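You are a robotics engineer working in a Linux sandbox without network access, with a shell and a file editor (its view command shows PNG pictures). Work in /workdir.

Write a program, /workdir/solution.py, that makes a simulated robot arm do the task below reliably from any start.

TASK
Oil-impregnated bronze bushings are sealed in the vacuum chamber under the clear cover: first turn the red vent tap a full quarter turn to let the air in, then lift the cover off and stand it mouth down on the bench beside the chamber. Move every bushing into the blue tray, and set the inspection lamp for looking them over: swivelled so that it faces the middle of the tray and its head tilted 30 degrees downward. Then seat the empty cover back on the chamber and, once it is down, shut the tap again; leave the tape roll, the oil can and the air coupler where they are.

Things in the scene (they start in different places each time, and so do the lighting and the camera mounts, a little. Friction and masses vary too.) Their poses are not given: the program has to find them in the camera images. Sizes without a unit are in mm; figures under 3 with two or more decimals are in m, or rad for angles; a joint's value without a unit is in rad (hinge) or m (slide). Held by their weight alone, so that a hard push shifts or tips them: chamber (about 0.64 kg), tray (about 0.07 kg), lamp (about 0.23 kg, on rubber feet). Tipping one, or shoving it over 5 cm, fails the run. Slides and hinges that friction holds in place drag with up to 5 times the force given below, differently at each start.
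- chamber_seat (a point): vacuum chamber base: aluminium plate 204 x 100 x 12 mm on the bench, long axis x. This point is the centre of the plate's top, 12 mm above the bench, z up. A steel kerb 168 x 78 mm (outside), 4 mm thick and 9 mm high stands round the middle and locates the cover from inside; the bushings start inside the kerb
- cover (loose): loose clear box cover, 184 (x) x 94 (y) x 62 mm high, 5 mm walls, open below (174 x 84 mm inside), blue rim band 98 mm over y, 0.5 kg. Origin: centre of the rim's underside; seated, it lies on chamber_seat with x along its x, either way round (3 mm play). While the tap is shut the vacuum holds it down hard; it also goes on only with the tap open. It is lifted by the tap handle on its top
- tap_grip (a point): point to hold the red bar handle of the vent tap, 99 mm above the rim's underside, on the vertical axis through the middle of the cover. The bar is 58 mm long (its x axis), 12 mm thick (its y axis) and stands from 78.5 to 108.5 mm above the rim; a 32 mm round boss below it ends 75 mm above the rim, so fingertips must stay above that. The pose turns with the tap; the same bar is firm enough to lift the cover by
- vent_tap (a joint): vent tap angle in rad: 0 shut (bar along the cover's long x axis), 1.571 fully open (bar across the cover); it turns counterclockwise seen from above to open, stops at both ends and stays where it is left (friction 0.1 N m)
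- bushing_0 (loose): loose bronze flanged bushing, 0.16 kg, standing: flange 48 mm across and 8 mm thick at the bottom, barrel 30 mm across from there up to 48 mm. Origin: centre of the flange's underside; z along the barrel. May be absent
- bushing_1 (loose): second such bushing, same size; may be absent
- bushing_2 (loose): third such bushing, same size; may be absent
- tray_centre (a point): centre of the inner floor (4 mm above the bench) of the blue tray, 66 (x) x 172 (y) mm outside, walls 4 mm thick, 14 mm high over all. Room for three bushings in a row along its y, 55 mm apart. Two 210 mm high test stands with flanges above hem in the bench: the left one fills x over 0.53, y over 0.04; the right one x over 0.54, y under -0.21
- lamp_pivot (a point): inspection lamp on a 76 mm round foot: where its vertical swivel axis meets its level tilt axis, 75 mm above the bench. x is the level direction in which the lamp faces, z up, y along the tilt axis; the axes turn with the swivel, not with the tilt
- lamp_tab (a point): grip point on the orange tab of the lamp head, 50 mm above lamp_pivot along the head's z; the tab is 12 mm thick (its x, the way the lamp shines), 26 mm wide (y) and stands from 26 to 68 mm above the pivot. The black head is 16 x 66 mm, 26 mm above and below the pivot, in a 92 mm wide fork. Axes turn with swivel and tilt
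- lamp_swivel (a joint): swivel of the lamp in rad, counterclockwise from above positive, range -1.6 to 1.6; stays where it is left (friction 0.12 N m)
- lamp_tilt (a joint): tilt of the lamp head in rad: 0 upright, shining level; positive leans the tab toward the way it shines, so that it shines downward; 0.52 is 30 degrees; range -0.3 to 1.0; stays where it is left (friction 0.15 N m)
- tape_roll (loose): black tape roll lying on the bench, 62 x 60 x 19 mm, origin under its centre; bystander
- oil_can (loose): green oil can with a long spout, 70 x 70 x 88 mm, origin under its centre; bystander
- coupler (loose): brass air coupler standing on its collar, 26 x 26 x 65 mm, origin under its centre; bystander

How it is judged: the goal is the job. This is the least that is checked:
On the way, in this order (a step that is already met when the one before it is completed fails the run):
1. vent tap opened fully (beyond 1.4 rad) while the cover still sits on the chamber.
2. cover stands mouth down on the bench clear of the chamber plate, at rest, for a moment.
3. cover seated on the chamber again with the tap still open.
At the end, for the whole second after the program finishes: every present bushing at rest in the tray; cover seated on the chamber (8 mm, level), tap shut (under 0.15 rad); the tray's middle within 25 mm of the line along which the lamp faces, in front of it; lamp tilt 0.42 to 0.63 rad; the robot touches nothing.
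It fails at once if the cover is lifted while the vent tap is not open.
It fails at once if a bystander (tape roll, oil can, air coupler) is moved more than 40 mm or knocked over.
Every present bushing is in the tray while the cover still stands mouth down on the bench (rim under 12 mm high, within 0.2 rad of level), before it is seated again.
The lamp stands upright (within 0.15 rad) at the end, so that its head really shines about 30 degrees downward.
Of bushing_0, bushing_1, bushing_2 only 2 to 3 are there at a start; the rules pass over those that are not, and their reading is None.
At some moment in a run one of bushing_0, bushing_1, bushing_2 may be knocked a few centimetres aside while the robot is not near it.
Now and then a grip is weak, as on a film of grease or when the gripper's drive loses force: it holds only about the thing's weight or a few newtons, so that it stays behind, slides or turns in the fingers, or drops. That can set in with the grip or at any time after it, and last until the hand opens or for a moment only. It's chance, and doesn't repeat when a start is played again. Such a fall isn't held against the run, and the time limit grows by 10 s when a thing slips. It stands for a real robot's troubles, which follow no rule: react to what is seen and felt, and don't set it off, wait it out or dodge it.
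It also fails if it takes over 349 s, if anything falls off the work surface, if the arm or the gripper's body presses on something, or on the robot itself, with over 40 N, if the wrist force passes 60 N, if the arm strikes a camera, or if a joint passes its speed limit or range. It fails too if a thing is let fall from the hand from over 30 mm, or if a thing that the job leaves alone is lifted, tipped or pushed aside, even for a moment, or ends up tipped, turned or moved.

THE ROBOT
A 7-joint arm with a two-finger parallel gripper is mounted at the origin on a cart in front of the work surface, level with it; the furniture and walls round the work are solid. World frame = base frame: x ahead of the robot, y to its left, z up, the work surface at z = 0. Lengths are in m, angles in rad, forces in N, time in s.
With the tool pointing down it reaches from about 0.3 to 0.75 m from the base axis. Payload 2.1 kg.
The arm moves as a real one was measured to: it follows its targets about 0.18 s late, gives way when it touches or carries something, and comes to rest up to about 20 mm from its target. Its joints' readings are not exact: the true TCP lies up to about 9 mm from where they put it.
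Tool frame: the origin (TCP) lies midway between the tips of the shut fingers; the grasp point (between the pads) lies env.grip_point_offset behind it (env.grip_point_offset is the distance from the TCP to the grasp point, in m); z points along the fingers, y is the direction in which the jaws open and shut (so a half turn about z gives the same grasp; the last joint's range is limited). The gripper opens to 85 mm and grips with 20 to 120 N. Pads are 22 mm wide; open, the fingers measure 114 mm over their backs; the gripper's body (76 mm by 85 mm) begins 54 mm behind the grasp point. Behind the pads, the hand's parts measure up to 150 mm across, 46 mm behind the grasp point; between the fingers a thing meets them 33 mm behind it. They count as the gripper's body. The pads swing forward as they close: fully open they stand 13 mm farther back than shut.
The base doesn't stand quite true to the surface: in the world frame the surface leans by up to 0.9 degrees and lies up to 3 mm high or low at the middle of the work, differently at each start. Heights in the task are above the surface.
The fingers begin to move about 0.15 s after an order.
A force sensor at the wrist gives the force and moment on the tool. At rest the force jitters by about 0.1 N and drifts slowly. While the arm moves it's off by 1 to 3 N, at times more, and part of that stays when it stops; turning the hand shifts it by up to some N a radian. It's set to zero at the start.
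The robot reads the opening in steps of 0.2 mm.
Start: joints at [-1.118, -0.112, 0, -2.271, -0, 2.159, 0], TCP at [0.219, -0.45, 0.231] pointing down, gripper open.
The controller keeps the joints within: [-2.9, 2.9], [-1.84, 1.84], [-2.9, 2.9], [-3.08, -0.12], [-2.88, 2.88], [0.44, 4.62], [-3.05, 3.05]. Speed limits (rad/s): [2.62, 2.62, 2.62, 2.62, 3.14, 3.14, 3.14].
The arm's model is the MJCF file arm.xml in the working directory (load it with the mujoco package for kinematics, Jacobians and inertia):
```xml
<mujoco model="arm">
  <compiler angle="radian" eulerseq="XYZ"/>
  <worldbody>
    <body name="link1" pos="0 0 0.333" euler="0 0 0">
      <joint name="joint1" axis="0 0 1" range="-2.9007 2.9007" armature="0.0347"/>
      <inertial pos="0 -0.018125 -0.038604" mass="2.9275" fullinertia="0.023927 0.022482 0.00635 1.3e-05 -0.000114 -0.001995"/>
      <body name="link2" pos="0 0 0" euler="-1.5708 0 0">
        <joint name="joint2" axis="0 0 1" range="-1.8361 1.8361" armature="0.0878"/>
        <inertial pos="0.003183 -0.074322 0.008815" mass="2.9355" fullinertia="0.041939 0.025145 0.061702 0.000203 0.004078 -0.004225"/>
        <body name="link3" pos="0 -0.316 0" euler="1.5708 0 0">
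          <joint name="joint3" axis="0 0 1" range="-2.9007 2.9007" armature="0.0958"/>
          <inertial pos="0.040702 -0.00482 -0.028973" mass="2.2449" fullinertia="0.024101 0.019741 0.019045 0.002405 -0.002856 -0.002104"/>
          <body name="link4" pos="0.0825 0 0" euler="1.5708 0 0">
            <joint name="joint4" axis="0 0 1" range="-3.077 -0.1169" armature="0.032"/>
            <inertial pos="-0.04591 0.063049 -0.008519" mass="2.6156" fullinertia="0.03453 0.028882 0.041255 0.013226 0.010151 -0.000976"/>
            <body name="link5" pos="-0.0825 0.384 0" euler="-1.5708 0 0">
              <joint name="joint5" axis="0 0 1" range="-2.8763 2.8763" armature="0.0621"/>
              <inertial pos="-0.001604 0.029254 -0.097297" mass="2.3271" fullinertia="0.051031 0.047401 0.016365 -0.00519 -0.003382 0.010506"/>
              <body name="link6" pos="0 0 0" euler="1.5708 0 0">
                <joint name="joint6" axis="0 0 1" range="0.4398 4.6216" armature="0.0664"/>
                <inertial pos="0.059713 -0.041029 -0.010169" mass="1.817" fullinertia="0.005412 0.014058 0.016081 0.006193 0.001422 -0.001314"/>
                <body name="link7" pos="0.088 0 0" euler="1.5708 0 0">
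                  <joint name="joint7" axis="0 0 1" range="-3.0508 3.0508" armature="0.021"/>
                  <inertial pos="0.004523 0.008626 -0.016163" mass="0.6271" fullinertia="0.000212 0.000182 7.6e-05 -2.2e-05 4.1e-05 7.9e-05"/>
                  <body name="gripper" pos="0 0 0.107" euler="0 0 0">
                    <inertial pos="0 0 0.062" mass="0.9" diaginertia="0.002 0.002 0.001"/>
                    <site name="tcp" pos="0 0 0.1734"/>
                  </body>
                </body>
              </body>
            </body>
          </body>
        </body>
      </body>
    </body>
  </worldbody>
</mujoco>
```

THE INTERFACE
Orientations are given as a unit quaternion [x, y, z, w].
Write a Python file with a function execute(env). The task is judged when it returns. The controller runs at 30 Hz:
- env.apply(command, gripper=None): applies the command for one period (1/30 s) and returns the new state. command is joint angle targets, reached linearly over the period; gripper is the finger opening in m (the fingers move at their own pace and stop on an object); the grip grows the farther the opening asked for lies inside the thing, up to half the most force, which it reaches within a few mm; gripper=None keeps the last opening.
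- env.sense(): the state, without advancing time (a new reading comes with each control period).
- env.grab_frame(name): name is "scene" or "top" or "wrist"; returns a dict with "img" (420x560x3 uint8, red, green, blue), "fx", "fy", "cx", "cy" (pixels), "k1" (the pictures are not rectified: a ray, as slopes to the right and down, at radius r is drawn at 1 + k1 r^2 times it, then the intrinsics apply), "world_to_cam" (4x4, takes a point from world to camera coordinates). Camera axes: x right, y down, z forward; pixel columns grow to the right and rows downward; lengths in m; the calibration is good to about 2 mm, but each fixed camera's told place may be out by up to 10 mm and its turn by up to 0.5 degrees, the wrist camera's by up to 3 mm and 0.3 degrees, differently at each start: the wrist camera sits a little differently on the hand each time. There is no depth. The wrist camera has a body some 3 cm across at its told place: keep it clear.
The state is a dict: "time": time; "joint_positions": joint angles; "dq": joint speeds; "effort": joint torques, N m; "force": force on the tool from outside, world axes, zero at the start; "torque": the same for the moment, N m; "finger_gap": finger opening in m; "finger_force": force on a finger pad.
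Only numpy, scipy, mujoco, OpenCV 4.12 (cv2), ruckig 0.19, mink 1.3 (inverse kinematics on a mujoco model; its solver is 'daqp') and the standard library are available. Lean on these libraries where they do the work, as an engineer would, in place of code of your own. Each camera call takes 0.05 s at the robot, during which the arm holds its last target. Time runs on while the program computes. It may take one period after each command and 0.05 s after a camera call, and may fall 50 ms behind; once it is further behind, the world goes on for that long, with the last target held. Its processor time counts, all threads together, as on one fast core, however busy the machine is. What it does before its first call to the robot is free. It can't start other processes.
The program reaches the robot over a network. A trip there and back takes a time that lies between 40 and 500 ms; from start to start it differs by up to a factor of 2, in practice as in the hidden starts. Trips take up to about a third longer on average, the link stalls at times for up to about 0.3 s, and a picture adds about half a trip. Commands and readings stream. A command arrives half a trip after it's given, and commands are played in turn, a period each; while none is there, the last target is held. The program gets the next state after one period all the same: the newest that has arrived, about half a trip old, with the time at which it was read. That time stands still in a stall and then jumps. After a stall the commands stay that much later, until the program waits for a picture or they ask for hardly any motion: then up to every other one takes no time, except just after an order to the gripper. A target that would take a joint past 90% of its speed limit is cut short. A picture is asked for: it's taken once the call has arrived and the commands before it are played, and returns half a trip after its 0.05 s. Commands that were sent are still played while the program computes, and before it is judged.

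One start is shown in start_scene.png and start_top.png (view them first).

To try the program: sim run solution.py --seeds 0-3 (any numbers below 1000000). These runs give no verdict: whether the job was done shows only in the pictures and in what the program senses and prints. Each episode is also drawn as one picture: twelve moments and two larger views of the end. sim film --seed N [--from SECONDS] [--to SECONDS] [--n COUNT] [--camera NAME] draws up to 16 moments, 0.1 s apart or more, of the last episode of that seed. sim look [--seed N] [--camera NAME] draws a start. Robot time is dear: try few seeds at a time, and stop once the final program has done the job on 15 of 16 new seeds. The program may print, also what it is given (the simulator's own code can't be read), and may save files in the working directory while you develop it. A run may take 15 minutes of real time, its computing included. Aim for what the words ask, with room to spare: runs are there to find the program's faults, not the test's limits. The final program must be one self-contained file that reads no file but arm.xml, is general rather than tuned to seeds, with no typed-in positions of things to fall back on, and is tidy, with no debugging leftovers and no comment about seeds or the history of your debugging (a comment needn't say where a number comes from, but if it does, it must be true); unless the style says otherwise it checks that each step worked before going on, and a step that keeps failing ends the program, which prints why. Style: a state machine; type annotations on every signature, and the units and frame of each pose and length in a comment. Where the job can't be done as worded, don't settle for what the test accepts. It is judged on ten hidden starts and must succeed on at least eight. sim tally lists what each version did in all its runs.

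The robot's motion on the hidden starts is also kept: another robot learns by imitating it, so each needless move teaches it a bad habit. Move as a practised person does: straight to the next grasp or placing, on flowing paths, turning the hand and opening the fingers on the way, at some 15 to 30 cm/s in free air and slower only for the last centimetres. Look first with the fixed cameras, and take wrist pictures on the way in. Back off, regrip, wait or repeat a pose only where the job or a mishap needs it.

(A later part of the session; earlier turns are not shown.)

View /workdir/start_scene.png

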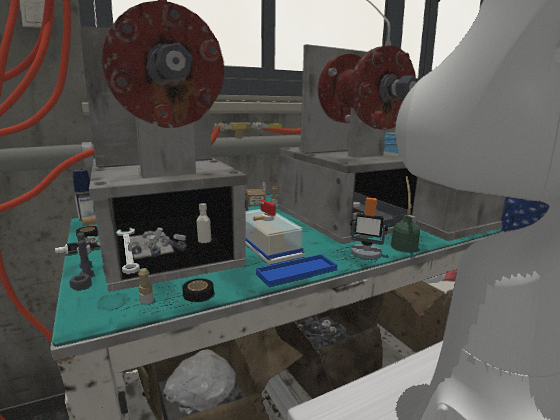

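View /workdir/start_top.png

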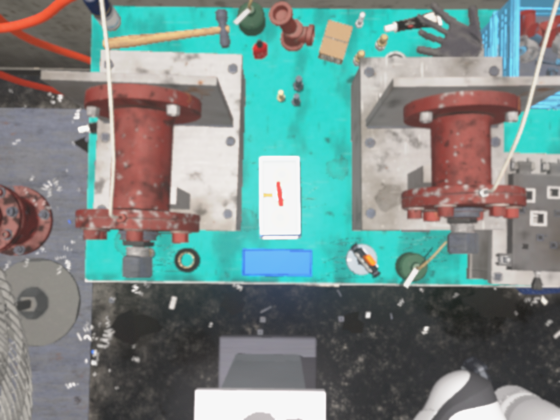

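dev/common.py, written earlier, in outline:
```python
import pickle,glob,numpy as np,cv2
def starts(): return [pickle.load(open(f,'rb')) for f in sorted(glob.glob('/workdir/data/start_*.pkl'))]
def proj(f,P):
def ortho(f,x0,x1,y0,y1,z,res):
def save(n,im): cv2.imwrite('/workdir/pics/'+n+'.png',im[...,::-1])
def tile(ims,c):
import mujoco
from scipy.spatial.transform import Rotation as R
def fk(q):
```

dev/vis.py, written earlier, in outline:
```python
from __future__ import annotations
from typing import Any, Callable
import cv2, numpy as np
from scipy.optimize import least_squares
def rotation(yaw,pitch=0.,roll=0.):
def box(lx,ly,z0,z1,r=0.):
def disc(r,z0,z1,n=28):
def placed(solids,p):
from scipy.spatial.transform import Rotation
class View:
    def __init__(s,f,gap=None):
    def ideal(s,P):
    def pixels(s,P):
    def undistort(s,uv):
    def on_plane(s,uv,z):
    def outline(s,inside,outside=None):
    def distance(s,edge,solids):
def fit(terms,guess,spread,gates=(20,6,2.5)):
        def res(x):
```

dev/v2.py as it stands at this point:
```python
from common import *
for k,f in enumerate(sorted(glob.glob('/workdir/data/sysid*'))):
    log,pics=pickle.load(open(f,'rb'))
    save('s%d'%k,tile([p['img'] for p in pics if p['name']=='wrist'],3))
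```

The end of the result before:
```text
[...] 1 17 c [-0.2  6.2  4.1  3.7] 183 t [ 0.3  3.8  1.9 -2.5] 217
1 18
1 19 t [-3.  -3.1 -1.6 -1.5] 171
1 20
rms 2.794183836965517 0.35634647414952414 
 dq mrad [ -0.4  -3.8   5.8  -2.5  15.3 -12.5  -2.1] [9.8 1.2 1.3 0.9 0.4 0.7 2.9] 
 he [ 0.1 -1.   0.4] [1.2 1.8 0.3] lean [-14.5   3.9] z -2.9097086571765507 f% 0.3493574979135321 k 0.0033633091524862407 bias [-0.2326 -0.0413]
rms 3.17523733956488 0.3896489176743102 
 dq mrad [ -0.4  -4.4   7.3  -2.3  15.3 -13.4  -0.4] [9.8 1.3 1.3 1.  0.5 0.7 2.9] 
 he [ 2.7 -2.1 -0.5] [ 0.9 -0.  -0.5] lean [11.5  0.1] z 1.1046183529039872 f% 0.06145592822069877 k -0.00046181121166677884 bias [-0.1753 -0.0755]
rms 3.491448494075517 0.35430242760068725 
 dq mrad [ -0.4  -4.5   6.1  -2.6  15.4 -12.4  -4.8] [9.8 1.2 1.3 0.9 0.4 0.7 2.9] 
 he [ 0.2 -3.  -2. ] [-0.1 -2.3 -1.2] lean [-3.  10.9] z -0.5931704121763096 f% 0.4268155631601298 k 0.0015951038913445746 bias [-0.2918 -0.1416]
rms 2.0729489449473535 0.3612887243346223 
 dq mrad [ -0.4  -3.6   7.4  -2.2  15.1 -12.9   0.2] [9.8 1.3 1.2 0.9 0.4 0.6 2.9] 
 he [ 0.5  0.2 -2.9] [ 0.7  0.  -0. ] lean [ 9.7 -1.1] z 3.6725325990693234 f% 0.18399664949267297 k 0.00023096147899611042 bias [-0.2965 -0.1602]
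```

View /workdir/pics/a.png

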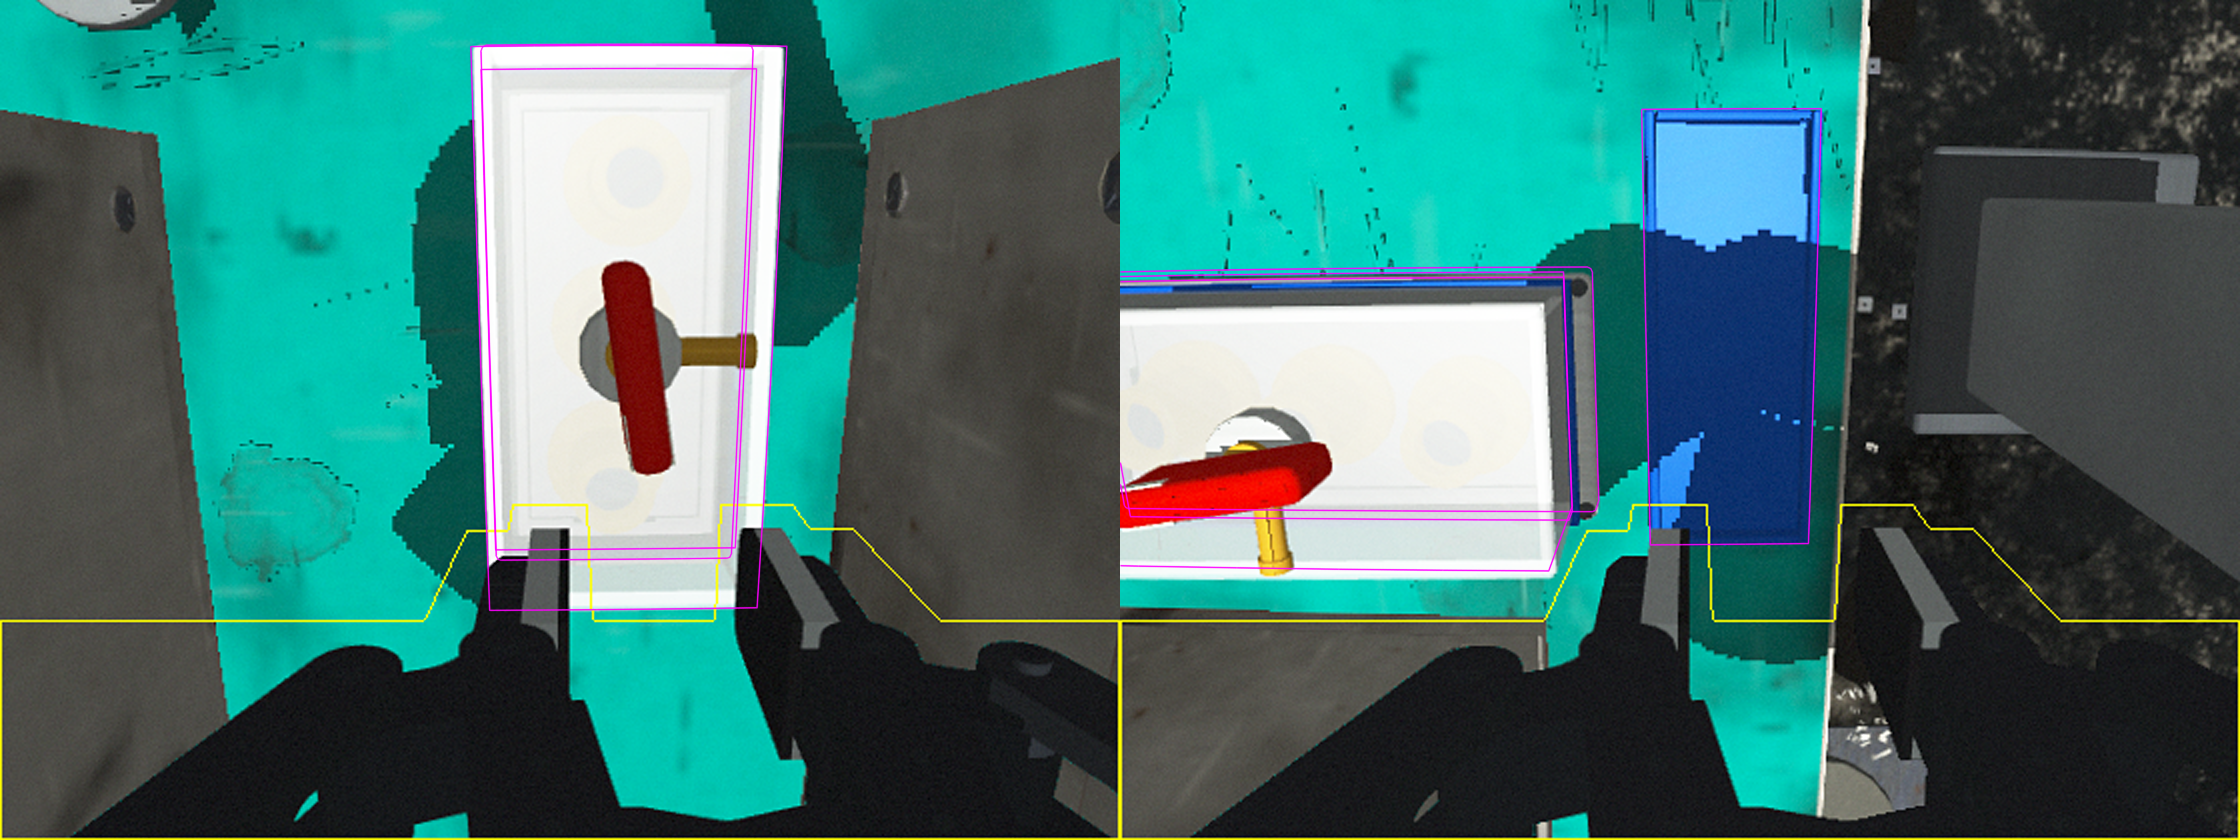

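```bash
cd /workdir/dev; cat > v13.py <<'E'
from common import *
from vis import *
from scipy.optimize import least_squares
OFF=np.array([0,-4.1,6.6,-2.4,15.3,-12.8,-1.8])*1e-3
HE=[([.1,-1,.4],[1.2,1.8,.3]),([2.7,-2.1,-.5],[.9,0,-.5]),([.2,-3,-2],[-.1,-2.3,-1.2]),([.5,.2,-2.9],[.7,0,0])]
def cal(f,k=None):
    f=dict(f); q=f['s']['joint_positions']; H=np.eye(4)
    if k is not None: H[:3,3]=np.array(HE[k][0])*1e-3; H[:3,:3]=R.from_rotvec(np.array(HE[k][1])*1e-3).as_matrix()
    f['world_to_cam']=np.linalg.inv(fk(q+OFF)@np.linalg.inv(fk(q))@np.linalg.inv(f['world_to_cam'])@H); return f
if __name__=='__main__':
  ims=[]
  for k,fn in enumerate(sorted(glob.glob('/workdir/data/tour*'))):
    log,pics=pickle.load(open(fn,'rb')); P=pics[2:]
    v=View(cal(P[1],k),.03); c=np.median(v.on_plane(np.argwhere(v.red)[:,::-1]*1.,.115),0)
    p0,n,sd=fit([(v,v.outline(~v.bench),lambda p:placed(COVER+PLATE,p))],[c[0],c[1],.012,0],[.02,.02,.01,.1],(30,10,3))
    b,nb,sb=fit([(v,v.outline(v.red),lambda p:placed(BAR,p))],p0,[.02,.02,.01,.2],(10,3))
    def walls(f,z,x0,x1):
        im=ortho(f,x0,x1,-.3,.15,z,.0005); t=View(dict(f,img=im)).bench.mean(0)>.5; j=np.nonzero(t)[0]; return .15-j[0]*.0005,.15-j[-1]*.0005
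    top=View(pics[0]); w=top.on_plane(np.argwhere(top.red)[:,::-1]*1.,.117); w=w[(abs(w[:,0]-.63)<.1)&(abs(w[:,1]+.05)<.08)]
    print(k,p0,b,'top',w.mean(0)[:2]-p0[:2],'walls',np.array(walls(cal(P[1],k),p0[2]-.012,.56,.6)),'stand top edge',[round(walls(cal(P[5],k),z,.63,.65)[1],4) for z in(.2,.21,.22)])
    if k==0:
        for z in (.2,.21,.22):
            im=ortho(cal(P[6],k),.52,.64,-.3,-.18,z,.0003).copy()
            for y in (-.2,-.21,-.22): cv2.line(im,(int((-.18-y)/.0003),0),(int((-.18-y)/.0003),400),(255,255,0))
            ims.append(im)
        save('a',np.hstack(ims))
        z=lambda im,x,y,w,h,k: cv2.resize(im[y:y+h,x:x+w],None,fx=k,fy=k,interpolation=cv2.INTER_CUBIC)
        save('b',tile([z(P[0]['img'],0,0,200,180,4),z(P[20]['img'],230,90,200,180,4),z(P[18]['img'],210,80,200,180,4),z(P[19]['img'],200,90,200,180,4)],2))
    # fingertip edges
    g=P[1]['img'].astype(float).mean(2); v=View(cal(P[1],k),.03)
    def cross(a,o): 
        dd=np.abs(np.diff(a)); i=dd.argmax(); s=slice(max(i-1,0),i+2); return o+.5+(dd[s]*np.arange(len(dd))[s]).sum()/dd[s].sum()
    cl=cross(g[282,272:300],272) if 0 else None
    row=g[288]; dark=np.nonzero(row[262:400]<70)[0]+262; jump=np.diff(dark).argmax(); ul,ur=dark[jump]+.5,dark[jump+1]-.5
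    vl=cross(g[250:280,int(ul)-10],250); vr=cross(g[250:280,int(ur)+14],250)
    tool=fk(P[1]['s']['joint_positions']+OFF); Tc=np.linalg.inv(tool)@np.linalg.inv(v.T)
    out=[]
    for u,vv in((ul,vl),(ur,vr)):
        r=Tc[:3,:3]@np.r_[v.undistort(np.array([[u,vv]]))[0]/v.foc,1]; out.append(Tc[:3,3]+r*(-.011-Tc[0,3])/r[0])
    print('   tips',ul,vl,ur,vr,np.array(out).ravel()*1e3)
E
python v13.py
```

View /workdir/pics/a.png

View /workdir/pics/b.png

```text
0 [ 0.6181 -0.0456  0.011   0.0072] [ 0.6181 -0.0453  0.0085  0.1562] top [-0.0029 -0.0083] walls [ 0.054 -0.223] stand top edge [np.float64(-0.217), np.float64(-0.2175), np.float64(-0.218)]
   tips 283.5 263.7174796747968 368.5 274.69730941704034 [-11.      15.1234  -4.8701 -11.     -12.4475 -14.3197]
1 [ 0.6359 -0.031   0.0118  0.0427] [ 0.6406 -0.0293  0.0044  0.0809] top [-0.0076  0.0122] walls [ 0.054 -0.224] stand top edge [np.float64(-0.2155), np.float64(-0.216), np.float64(-0.217)]
   tips 277.5 266.5406504065041 362.5 266.25130890052355 [-11.      14.8415  -4.9503 -11.     -14.6818  -4.747 ]
2 [ 0.6258 -0.0448  0.0126 -0.0438] [ 0.6268 -0.0448  0.009   0.0303] top [0.0053 0.0014] walls [ 0.0545 -0.2225] stand top edge [np.float64(-0.2185), np.float64(-0.219), np.float64(-0.2195)]
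   tips 284.5 268.38385826771656 368.5 268.5242718446602 [-11.      15.2451  -5.2001 -11.     -14.1275  -5.3327]
3 [ 0.6531 -0.0398  0.0146 -0.0436] [ 0.6562 -0.0388  0.0106  0.1048] top [-0.0086  0.0031] walls [ 0.0545 -0.2245] stand top edge [np.float64(-0.2155), np.float64(-0.216), np.float64(-0.2165)]
   tips 283.5 258.712 366.5 258.59150326797385 [-11.      15.0966  -5.1785 -11.     -14.1919  -5.1609]
```

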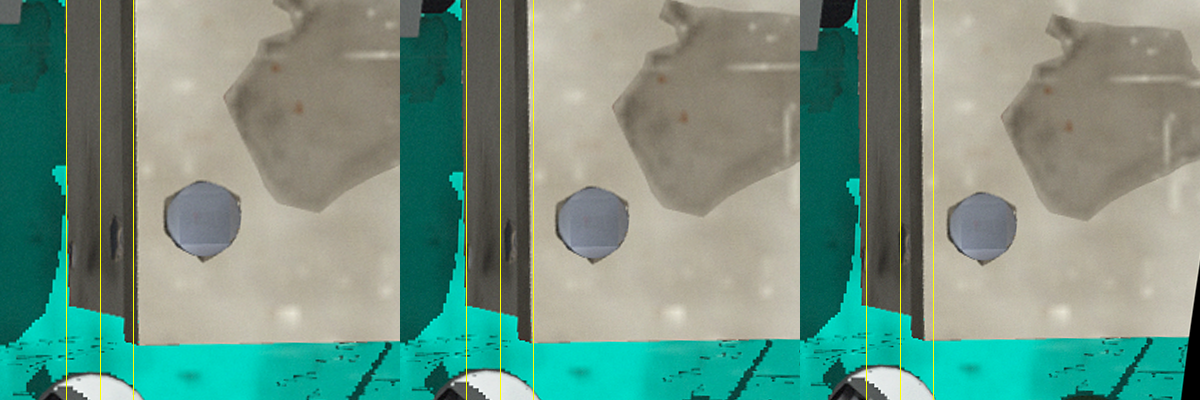

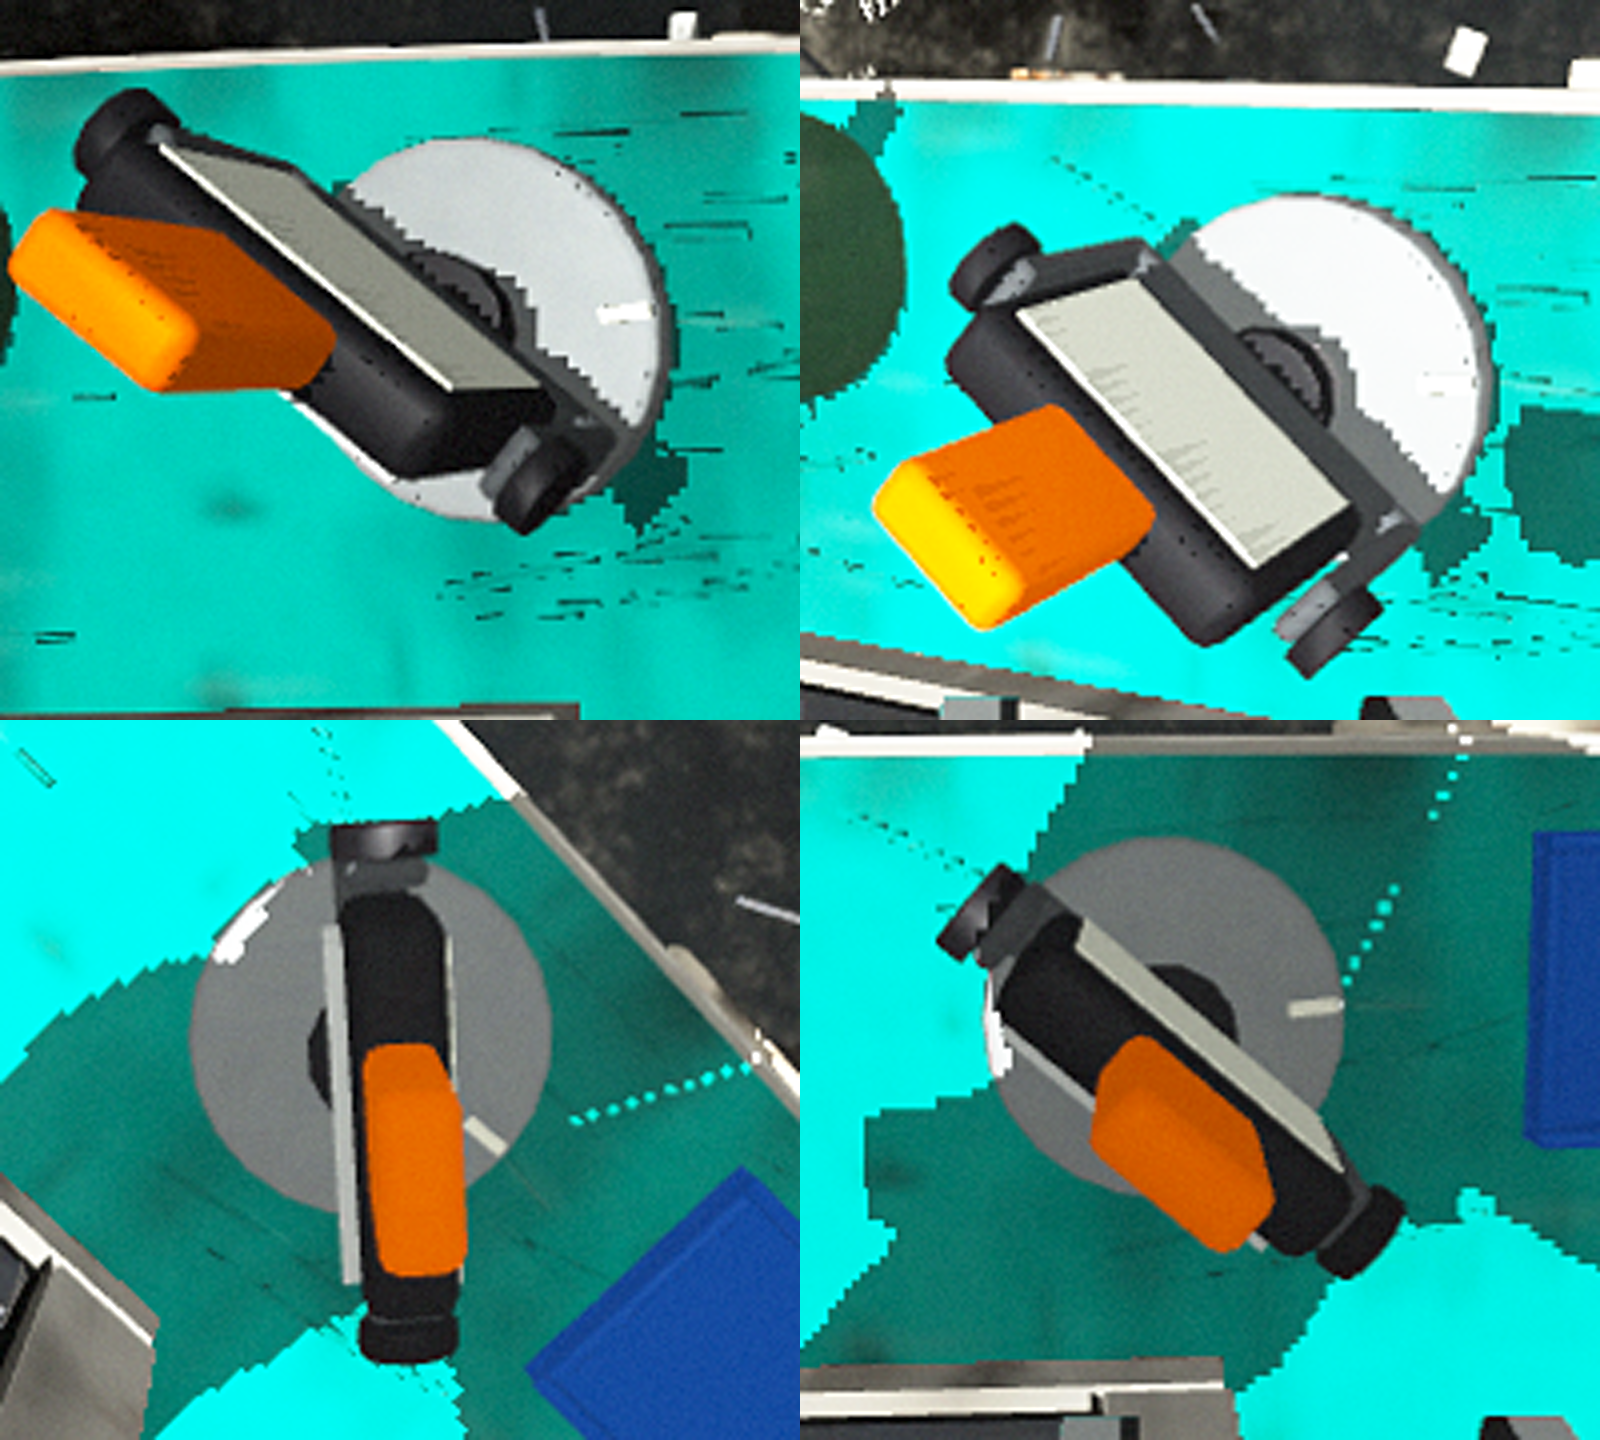

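```bash
cd /workdir; cat > dev/v14.py <<'E'
import sys; sys.path.insert(0,'dev')
from common import *
from v13 import OFF
import mink
from vis import rotation
def clear(q,y0):
    d.qpos[:]=q; mujoco.mj_kinematics(m,d); b=d.body('link5'); Rm=b.xmat.reshape(3,3)
    a=np.linspace(0,6.28,24)
    P=np.vstack([np.c_[r*np.cos(a),a*0+y,z+r*np.sin(a)] for r,y in((.035,.13),(.048,.115),(.05,.08)) for z in(0,-.04)])@Rm.T+b.xpos
    dr=np.hypot(P[:,1]-y0-.105,P[:,2]-.38)-.105; dx=np.abs(P[:,0]-.54)-.03
    return np.min(np.hypot(np.maximum(dr,0),np.maximum(dx,0))+np.minimum(np.maximum(dr,dx),0))
log,pics=pickle.load(open('data/old_tour.pkl','rb'))
for p in pics[6:9]: print([round(clear(p['s']['joint_positions']+OFF,y),4) for y in(.1,.11,.12)])
def ik(p,sw):
    c=mink.Configuration(m); c.update(np.array([-.5,.5,sw,-1.8,0,2.3,-p[3]])); t=mink.FrameTask('tcp','site',1.,.3); po=mink.PostureTask(m,np.eye(7)[2]*.1); po.set_target(np.eye(7)[2]*sw)
    t.set_target(mink.SE3.from_rotation_and_translation(mink.SO3.from_matrix(rotation(*p[3:])@np.diag([1.,-1,-1])),np.array(p[:3])))
    for _ in range(30): c.integrate_inplace(mink.solve_ik(c,[t,po],1,'daqp',1e-6),1)
    return c.q.copy()
for sw in (0,.7,1.0,1.2):
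    print(sw,[round(min(clear(ik([x,-.029,z,1.6,l,0],sw),.115) for x in(.61,.64,.67) for z in(.1,.17)),3) for l in(0,.07,.1,.14,.18)],ik([.64,-.04,.1,1.57,.14,0],sw).round(2),ik([.47,-.21,.11,0,0,-.55],sw).round(2),ik([.67,-.04,.17,0,.14,0],sw).round(2))
E
python dev/v14.py
cd dev; cat > v15.py <<'E'
from common import *
from vis import *
from v13 import cal
def lamp(p,D):
    fz0,fz1,kr,k0,k1,fw,fb,ft,hr,tr=D
    Y=np.array([[1,0,0],[0,0,1],[0,1,0.]])
    base=[disc(.038,fz0-.075,fz1-.075)]+[disc(kr,s*k0,s*k1,12)@Y for s in(-1,1)]+[box(fw,.006,fb,ft)+[0,s*.043,0] for s in(-1,1)]+[box(fw,.092,fb,fb+.006)]
    head=[box(.016,.066,-.026,.026,hr),box(.02,.056,-.02,.02)]; tab=[box(.012,.026,.024,.068,tr)]
    o=p[:3]+[0,0,.075]
    return placed(base,np.r_[o,p[3]])+placed(head+tab,np.r_[o,p[3],p[4]])
if __name__=='__main__':
  D0=np.array([.002,.012,.01,.046,.054,.014,-.042,.008,.004,.003]); ims=[]
  for k,fn in enumerate(sorted(glob.glob('/workdir/data/tour*'))):
    log,pics=pickle.load(open(fn,'rb')); P=pics[2:]
    V=[View(cal(P[i],k),.03) for i in(0,13,18,19,20)]
    v=V[3]; w=v.on_plane(np.argwhere(v.orange)[:,::-1]*1.,.13); w=w[np.hypot(w[:,0]-.47,w[:,1]+.24)<.05]; c=w.mean(0)
    T=lambda V,f:[t for v in V for t in((v,v.outline(~v.bench),f),(v,v.outline(v.orange),lambda p:f(p)[-1:]))]
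    p,n,sd=fit(T(V,lambda p:lamp(p,D0)),[c[0],c[1],0,2.4,0],[.02,.02,.005,.3,.1],(20,8,3)); print(p,n,sd)
    x,n,sd=fit(T(V,lambda p:lamp(p[:5],p[5:])),np.r_[p,D0],[.02,.02,.005,.3,.1]+[.003]*10,(8,4,2,2)); print(x[:5],x[5:]*1e3,n,sd)
    for v in V[2:]:
        print('  single',fit(T([v],lambda p:lamp(p,x[5:])),x[:5]+[.005,.005,.002,.1,.05],[.02,.02,.002,.3,.1],(15,6,2.5))[0]-x[:5])
    if k==0: ims=[draw(v,lamp(x[:5],x[5:]),k=3)[150:850,600:1400] for v in V[1:]]
  save('a',tile(ims,2))
E
python v15.py
```

View /workdir/pics/a.png

```text
[np.float64(0.0056), np.float64(0.0149), np.float64(0.0245)]
[np.float64(0.0059), np.float64(0.015), np.float64(0.0243)]
[np.float64(0.004), np.float64(0.0135), np.float64(0.0229)]
0 [np.float64(0.008), np.float64(-0.003), np.float64(-0.01), np.float64(-0.017), np.float64(-0.024)] [-0.02  0.46  0.   -1.86 -0.19  2.31 -1.46] [-0.25  0.11 -0.   -2.42 -0.92  2.45  0.5 ] [-0.06  0.58  0.   -1.44 -0.01  1.88 -0.05]
0.7 [np.float64(0.029), np.float64(0.017), np.float64(0.012), np.float64(0.005), np.float64(-0.002)] [-0.64  0.58  0.7  -1.82 -0.63  2.19 -1.19] [-0.94  0.15  0.7  -2.41 -1.02  2.38  0.56] [-0.57  0.69  0.7  -1.43 -0.43  1.82  0.18]
1.0 [np.float64(0.042), np.float64(0.029), np.float64(0.023), np.float64(0.016), np.float64(0.01)] [-0.86  0.75  1.   -1.8  -0.88  2.06 -1.06] [-1.23  0.21  1.   -2.4  -1.09  2.32  0.6 ] [-0.75  0.84  1.   -1.41 -0.67  1.73  0.29]
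1.2 [np.float64(0.054), np.float64(0.04), np.float64(0.034), np.float64(0.026), np.float64(0.018)] [-0.98  0.93  1.2  -1.78 -1.09  1.92 -0.98] [-1.42  0.31  1.2  -2.39 -1.18  2.23  0.64] [-0.83  0.98  1.2  -1.39 -0.86  1.64  0.37]
[ 0.4679 -0.2367 -0.0032  2.4347 -0.0139] [132, 81, 113, 71, 128, 72, 128, 63, 154, 78] 0.9161060656108826
[ 0.4679 -0.2368 -0.0032  2.4278 -0.0126] [  0.8108  10.6841   9.0342  46.8007  54.      10.2748 -44.891    7.4853   4.6527   2.6453] [141, 80, 118, 70, 130, 72, 130, 63, 160, 78] 0.9029138109279856
  single [ 0.0009  0.0008 -0.0019 -0.0092  0.0036]
  single [ 0.0006  0.0006 -0.0016 -0.0006 -0.0061]
  single [ 0.0002 -0.     -0.0001 -0.0081  0.0046]
[ 0.4704 -0.2523  0.0031  2.6576 -0.0452] [120, 52, 139, 77, 130, 72, 141, 71, 168, 81] 0.7370030355980522
[ 0.4703 -0.2522  0.0031  2.6489 -0.0476] [  3.7718   9.977    9.1186  42.2166  45.2849   5.3316 -50.8505  10.3176   4.1446   3.0202] [153, 52, 165, 77, 148, 73, 146, 71, 177, 81] 0.6866770655053706
  single [-0.0003 -0.0002  0.0005 -0.0194  0.0029]
  single [-0.0001  0.0001  0.0013  0.0034  0.0056]
  single [-0.     -0.0002 -0.0007 -0.0021 -0.0067]
[ 0.4684 -0.2392 -0.0012  2.0359  0.114 ] [159, 76, 147, 74, 154, 72, 133, 65, 165, 78] 0.8239401135974906
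[ 0.4684 -0.2392 -0.0012  2.0344  0.1137] [  2.3806   9.6949   7.9163  46.      54.      13.8437 -42.0034   5.6242   4.2546   2.8937] [165, 77, 154, 74, 154, 72, 135, 65, 176, 78] 0.7964145680015762
  single [ 0.0005  0.0004 -0.0017 -0.0048  0.003 ]
  single [ 0.0007  0.0003 -0.0015 -0.013  -0.0023]
  single [ 0.0003 -0.0003 -0.0013  0.0052 -0.0076]
[ 0.4701 -0.2293  0.0059  2.2698  0.0721] [144, 81, 128, 75, 130, 75, 131, 61, 160, 77] 0.8216814158547636
[ 0.47   -0.2292  0.0061  2.2542  0.0698] [  3.3052   9.0911   9.6945  44.2169  54.       7.2298 -44.8109   8.2532   4.5725   3.1408] [148, 81, 136, 75, 140, 75, 144, 58, 160, 77] 0.777608719847928
  single [-0.0003 -0.0002  0.001  -0.0126 -0.0017]
  single [-0.0003 -0.0002  0.0008 -0.0114  0.0038]
  single [ 0.0002 -0.0001 -0.0017  0.0088 -0.0113]
```

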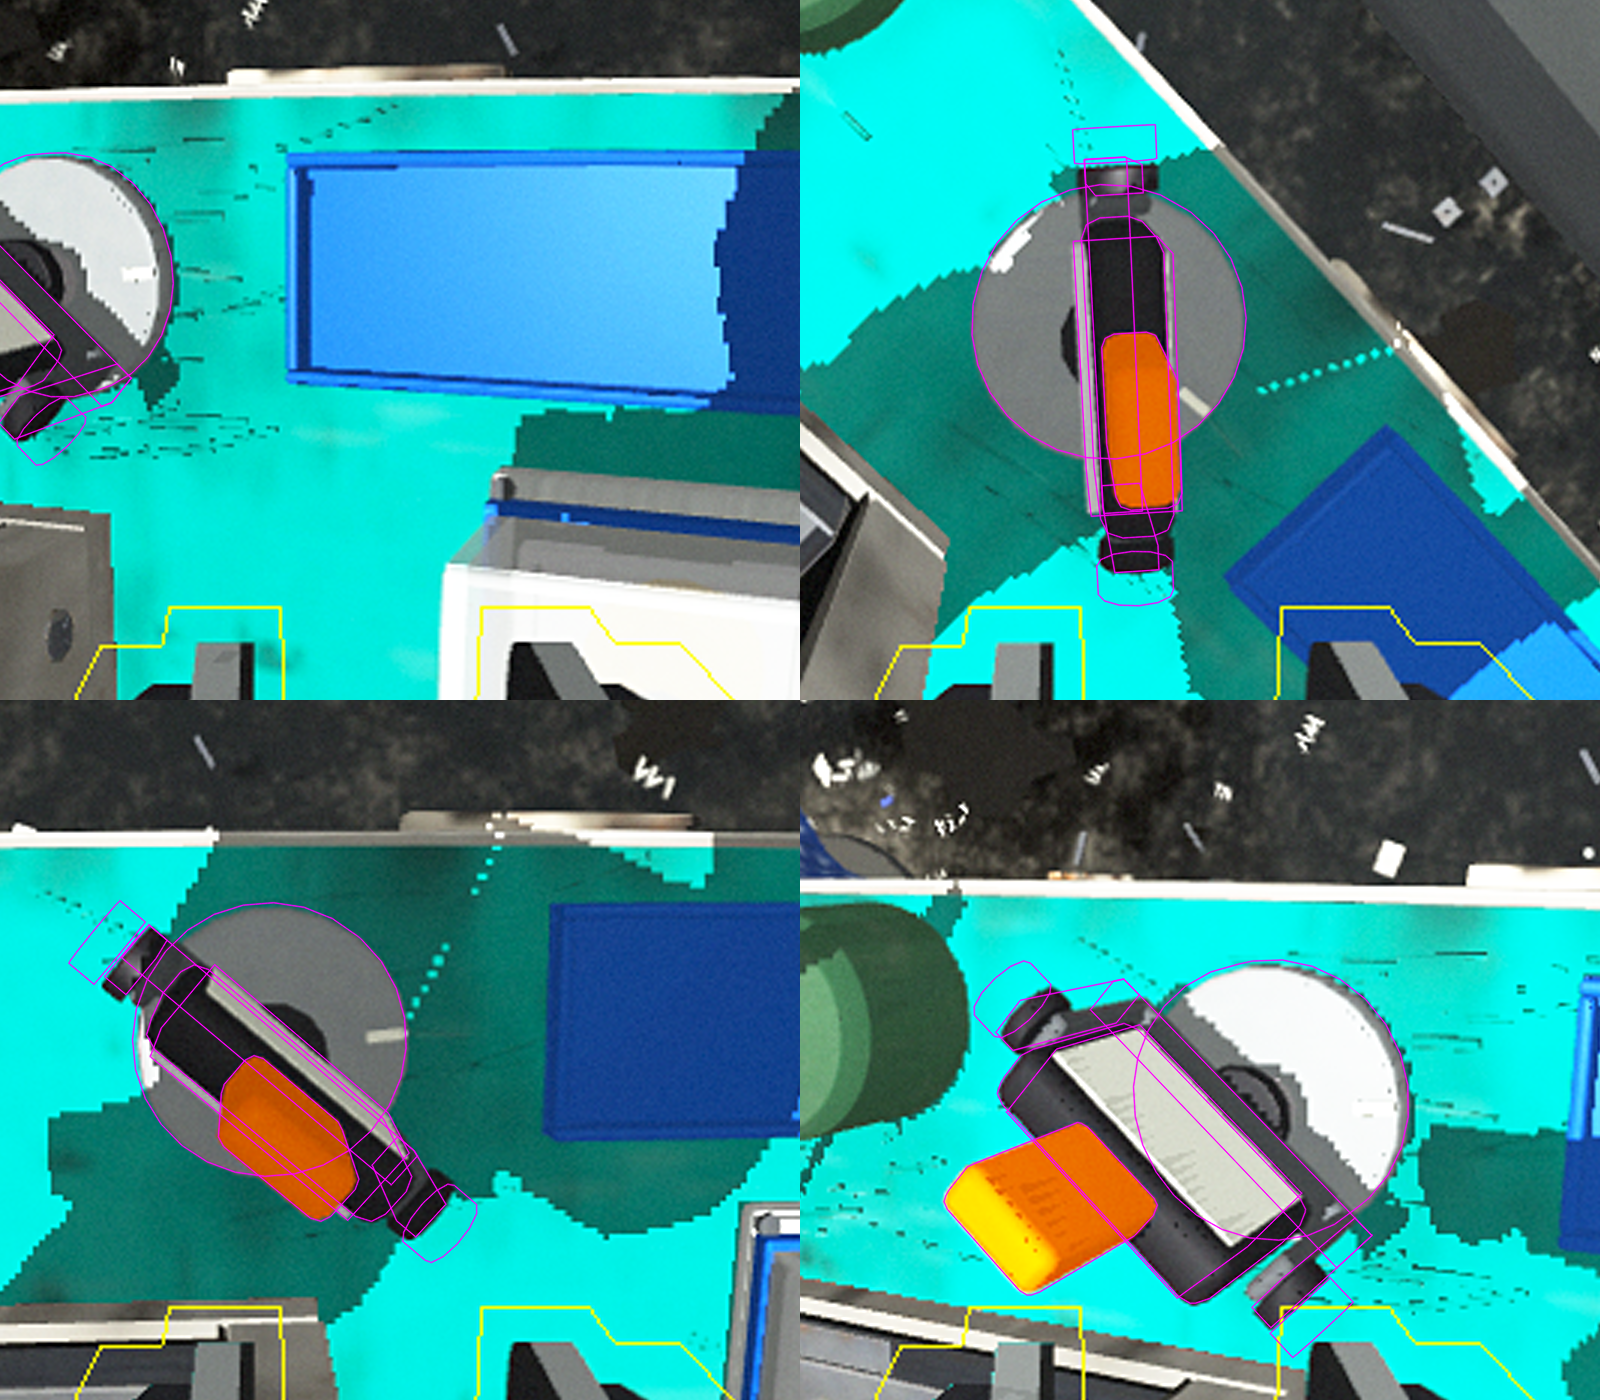

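```bash
cd /workdir/dev; sed -i 's/s\*.043,0\]/s*.0375,0]/; s/box(fw,.006,fb,ft)/box(fw,.005,fb,ft)/; s/box(fw,.092,fb/box(fw,.080,fb/; s/.01,.046,.054,.014/.009,.040,.046,.012/' v15.py; python v15.py | grep -v single
cat > v16.py <<'E'
from common import *
from vis import *
from v13 import cal,OFF,HE
def fingers(tool,gap,D,sh):
    w,tip,th,r,yb=D
    return [(box(2*w,th,-.035,tip,r)+[0,s*(gap+th)/2+yb,0]-sh)@tool[:3,:3].T+tool[:3,3] for s in(-1,1)]
def edge(v):
    hsv=cv2.cvtColor(v.img,cv2.COLOR_RGB2HSV); h=v.hidden; v.hidden=h&False
    e=v.outline((hsv[...,2]<200)&~v.bench&~v.red&~v.orange); v.hidden=h
    return e
D0=[.0105,-.002,.0075,.0003,0]
for k,fn in enumerate(sorted(glob.glob('/workdir/data/tour*'))):
    log,pics=pickle.load(open(fn,'rb')); P=pics[2:]
    print('still',np.array([np.abs((np.linalg.inv(fk(p['s']['joint_positions']))@np.linalg.inv(p['world_to_cam']))[:3,3]-CAM[:3,3]).max()*1e3 for p in P]).round(1))
    for i in (1,2,4):
        v=View(cal(P[i],k),.03); tool=np.linalg.inv(cal(P[i])['world_to_cam'])@np.linalg.inv(CAM); e=edge(v); e=e[(e[:,1]<100)&(e[:,1]>30)]
        x,n,sd=fit([(v,e,lambda p:fingers(tool,.03007,[p[0],p[1],p[2],.0003,p[3]],0))],[.0105,-.002,.0075,0],[.003]*4,(8,3,2))
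        v=View(cal(P[i]),.03)
        s,n2,sd2=fit([(v,e,lambda p:fingers(tool,.03007,D0,p))],[0,0,0],[.002]*3,(14,5,2))
        print(k,i,x*1e3,n,'%.2f'%sd,'shift',s*1e3,CAM[:3,:3]@HE[k][0],n2,'%.2f'%sd2)
        if k==0 and i==1: save('a',draw(v,fingers(tool,.03007,D0,s),k=5)[1200:1700,1150:2200])
E
python v16.py
python - <<'E'
from common import *
log,pics=pickle.load(open(sorted(glob.glob('/workdir/data/sysid*'))[0],'rb'))
print([(round(l[2]['time'],2),round(l[2]['finger_gap']*1e3)) for l in log[:30]])
print([(round(l[2]['time'],2),round(l[2]['finger_gap']*1e3)) for l in log[270:295]])
E
```

View /workdir/pics/a.png

```text
[ 0.468  -0.2366 -0.0035  2.4307 -0.0154] [168, 75, 151, 67, 163, 72, 148, 63, 192, 78] 0.8531569044863004
[ 0.468  -0.2366 -0.0033  2.4287 -0.0135] [  1.2864  10.2473   8.6159  40.2599  45.6015  11.4179 -44.5617   4.0494   4.6984   2.5585] [170, 72, 162, 66, 168, 72, 154, 63, 204, 77] 0.8020107749425581
[ 0.4704 -0.2523  0.003   2.6471 -0.0451] [144, 52, 163, 77, 146, 73, 160, 71, 192, 81] 0.6980411831614676
[ 0.4703 -0.2523  0.0031  2.6465 -0.0474] [  3.7865   9.9335   8.8718  41.7129  45.4048  11.3334 -44.258    5.4591   4.1587   3.0231] [158, 52, 165, 77, 153, 73, 168, 71, 197, 81] 0.6381532496370579
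[ 0.4685 -0.2393 -0.0013  2.034   0.1154] [185, 75, 175, 72, 172, 72, 150, 65, 205, 78] 0.7493985992119232
[ 0.4685 -0.2393 -0.0012  2.0337  0.1164] [  2.0266   9.4842   8.6372  40.6401  45.612   11.9679 -44.2236   4.349    4.3884   2.8536] [192, 73, 182, 72, 174, 72, 158, 65, 211, 78] 0.6846848369063866
[ 0.4701 -0.2294  0.0057  2.2731  0.073 ] [182, 81, 164, 75, 156, 75, 140, 59, 197, 75] 0.7662266052030751
[ 0.47   -0.2293  0.0061  2.2676  0.0712] [  3.1381   9.1127   8.3932  41.5064  45.6273  10.4849 -44.0429   4.6033   4.6946   3.1025] [185, 81, 176, 75, 166, 75, 158, 60, 203, 75] 0.6940833508372707
still [0.1 0.1 0.  0.1 0.2 0.1 0.1 0.  0.  0.1 0.2 0.2 0.5 1.  0.3 0.  0.1 0.1 0.  0.  0.7]
0 1 [ 9.267   0.0237  7.1461 -0.26  ] [75] 0.66 shift [-2.229  -0.108  -1.2421] [-0.8568 -0.0997  0.6526] [78] 0.69
0 2 [ 9.2373  0.0792  7.1044 -0.2748] [74] 0.59 shift [-2.2054 -0.0814 -1.1867] [-0.8568 -0.0997  0.6526] [78] 0.65
0 4 [12.9881 -0.6097  8.4394  0.5123] [26] 0.66 shift [2.3368 3.1201 1.7149] [-0.8568 -0.0997  0.6526] [36] 0.84
still [0.1 0.1 0.  0.1 0.1 0.1 0.1 0.  0.  0.1 0.2 0.2 0.5 1.4 0.2 0.1 0.1 0.1 0.  0.  0.9]
1 1 [ 9.1968  0.1042  7.1022 -0.506 ] [71] 0.69 shift [-3.4455 -2.2097 -1.7119] [-2.1585 -2.699   0.0787] [75] 0.71
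1 2 [ 9.7879 -1.4632  7.1518 -0.5241] [78] 0.52 shift [ 2.0717 -2.2226 -0.4131] [-2.1585 -2.699   0.0787] [51] 0.82
1 4 [10.2275 -2.101   7.0398 -0.6514] [24] 0.72 shift [-1.41    4.0338  2.691 ] [-2.1585 -2.699   0.0787] [21] 1.27
still [0.1 0.1 0.  0.1 0.2 0.  0.1 0.  0.  0.4 0.  0.1 0.4 1.1 0.2 0.  0.1 0.  0.  0.  0.7]
2 1 [ 9.0531 -0.2154  7.7988 -0.1385] [71] 0.63 shift [-4.5783  0.2348 -2.2607] [-3.4254 -0.1981 -1.1259] [73] 0.63
2 2 [ 9.141  -0.4305  7.9695 -0.1291] [70] 0.41 shift [-4.4614  0.231  -1.9899] [-3.4254 -0.1981 -1.1259] [70] 0.67
2 4 [10.5 -2.   7.5  0. ] [0] nan shift [1.8268 3.0609 2.4804] [-3.4254 -0.1981 -1.1259] [26] 1.24
still [0.1 0.3 0.  0.  0.2 0.  0.1 0.  0.  0.1 0.2 0.1 0.5 1.1 0.3 0.  0.  0.1 0.1 0.1 0.7]
3 1 [ 9.2966  0.3927  7.5753 -0.3952] [82] 0.61 shift [-1.7311 -0.1128 -4.8   ] [-0.5823 -0.4992 -2.8481] [84] 0.56
3 2 [ 9.5504 -0.1644  7.7745 -0.383 ] [77] 0.75 shift [-1.4546 -0.1161 -4.213 ] [-0.5823 -0.4992 -2.8481] [82] 0.61
3 4 [10.3565 -2.274   8.1315  0.3988] [21] 0.88 shift [1.0987 3.1575 2.2177] [-0.5823 -0.4992 -2.8481] [25] 1.13
[(0.72, 85), (0.8, 85), (0.83, 85), (0.86, 85), (0.88, 85), (0.93, 85), (0.96, 85), (1.0, 85), (1.02, 85), (1.05, 83), (1.09, 78), (1.12, 73), (1.17, 67), (1.2, 63), (1.23, 59), (1.25, 55), (1.29, 49), (1.32, 45), (1.36, 40), (1.38, 40), (1.43, 40), (1.46, 40), (1.48, 40), (1.53, 40), (1.56, 40), (1.6, 40), (1.63, 40), (1.67, 40), (1.69, 40), (1.73, 40)]
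[(11.13, 0), (11.17, 0), (11.19, 0), (11.23, 0), (11.27, 0), (11.3, 0), (11.33, 0), (11.37, 0), (11.4, 1), (11.43, 6), (11.47, 11), (11.5, 16), (11.53, 21), (11.55, 23), (11.6, 29), (11.63, 30), (11.66, 30), (11.69, 30), (11.72, 30), (11.77, 30), (11.8, 30), (11.83, 30), (11.87, 30), (11.9, 30), (11.93, 30)]
numpy/_core/_methods.py:222: RuntimeWarning: Degrees of freedom <= 0 for slice
  ret = _var(a, axis=axis, dtype=dtype, out=out, ddof=ddof,
numpy/_core/_methods.py:180: RuntimeWarning: invalid value encountered in divide
  arrmean = um.true_divide(arrmean, div, out=arrmean,
numpy/_core/_methods.py:214: RuntimeWarning: invalid value encountered in scalar divide
  ret = ret.dtype.type(ret / rcount)
```

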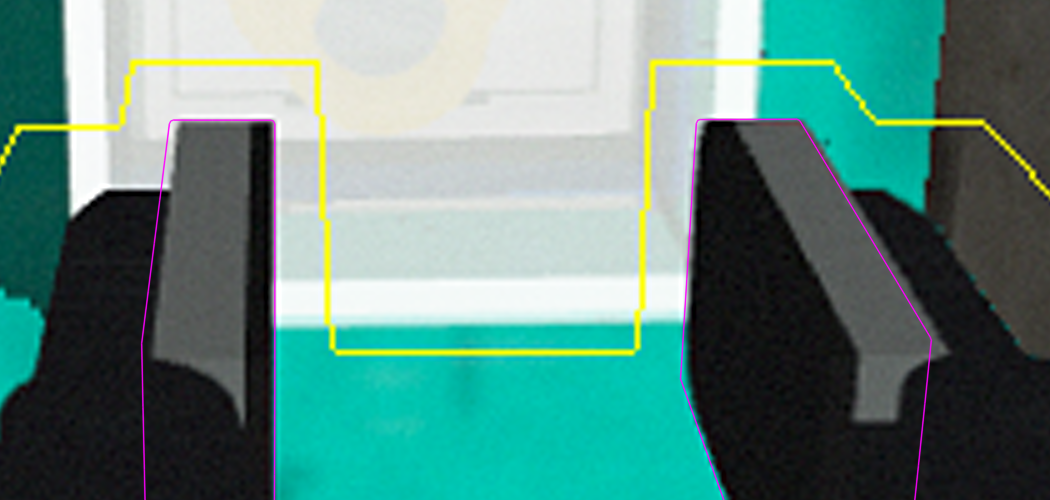

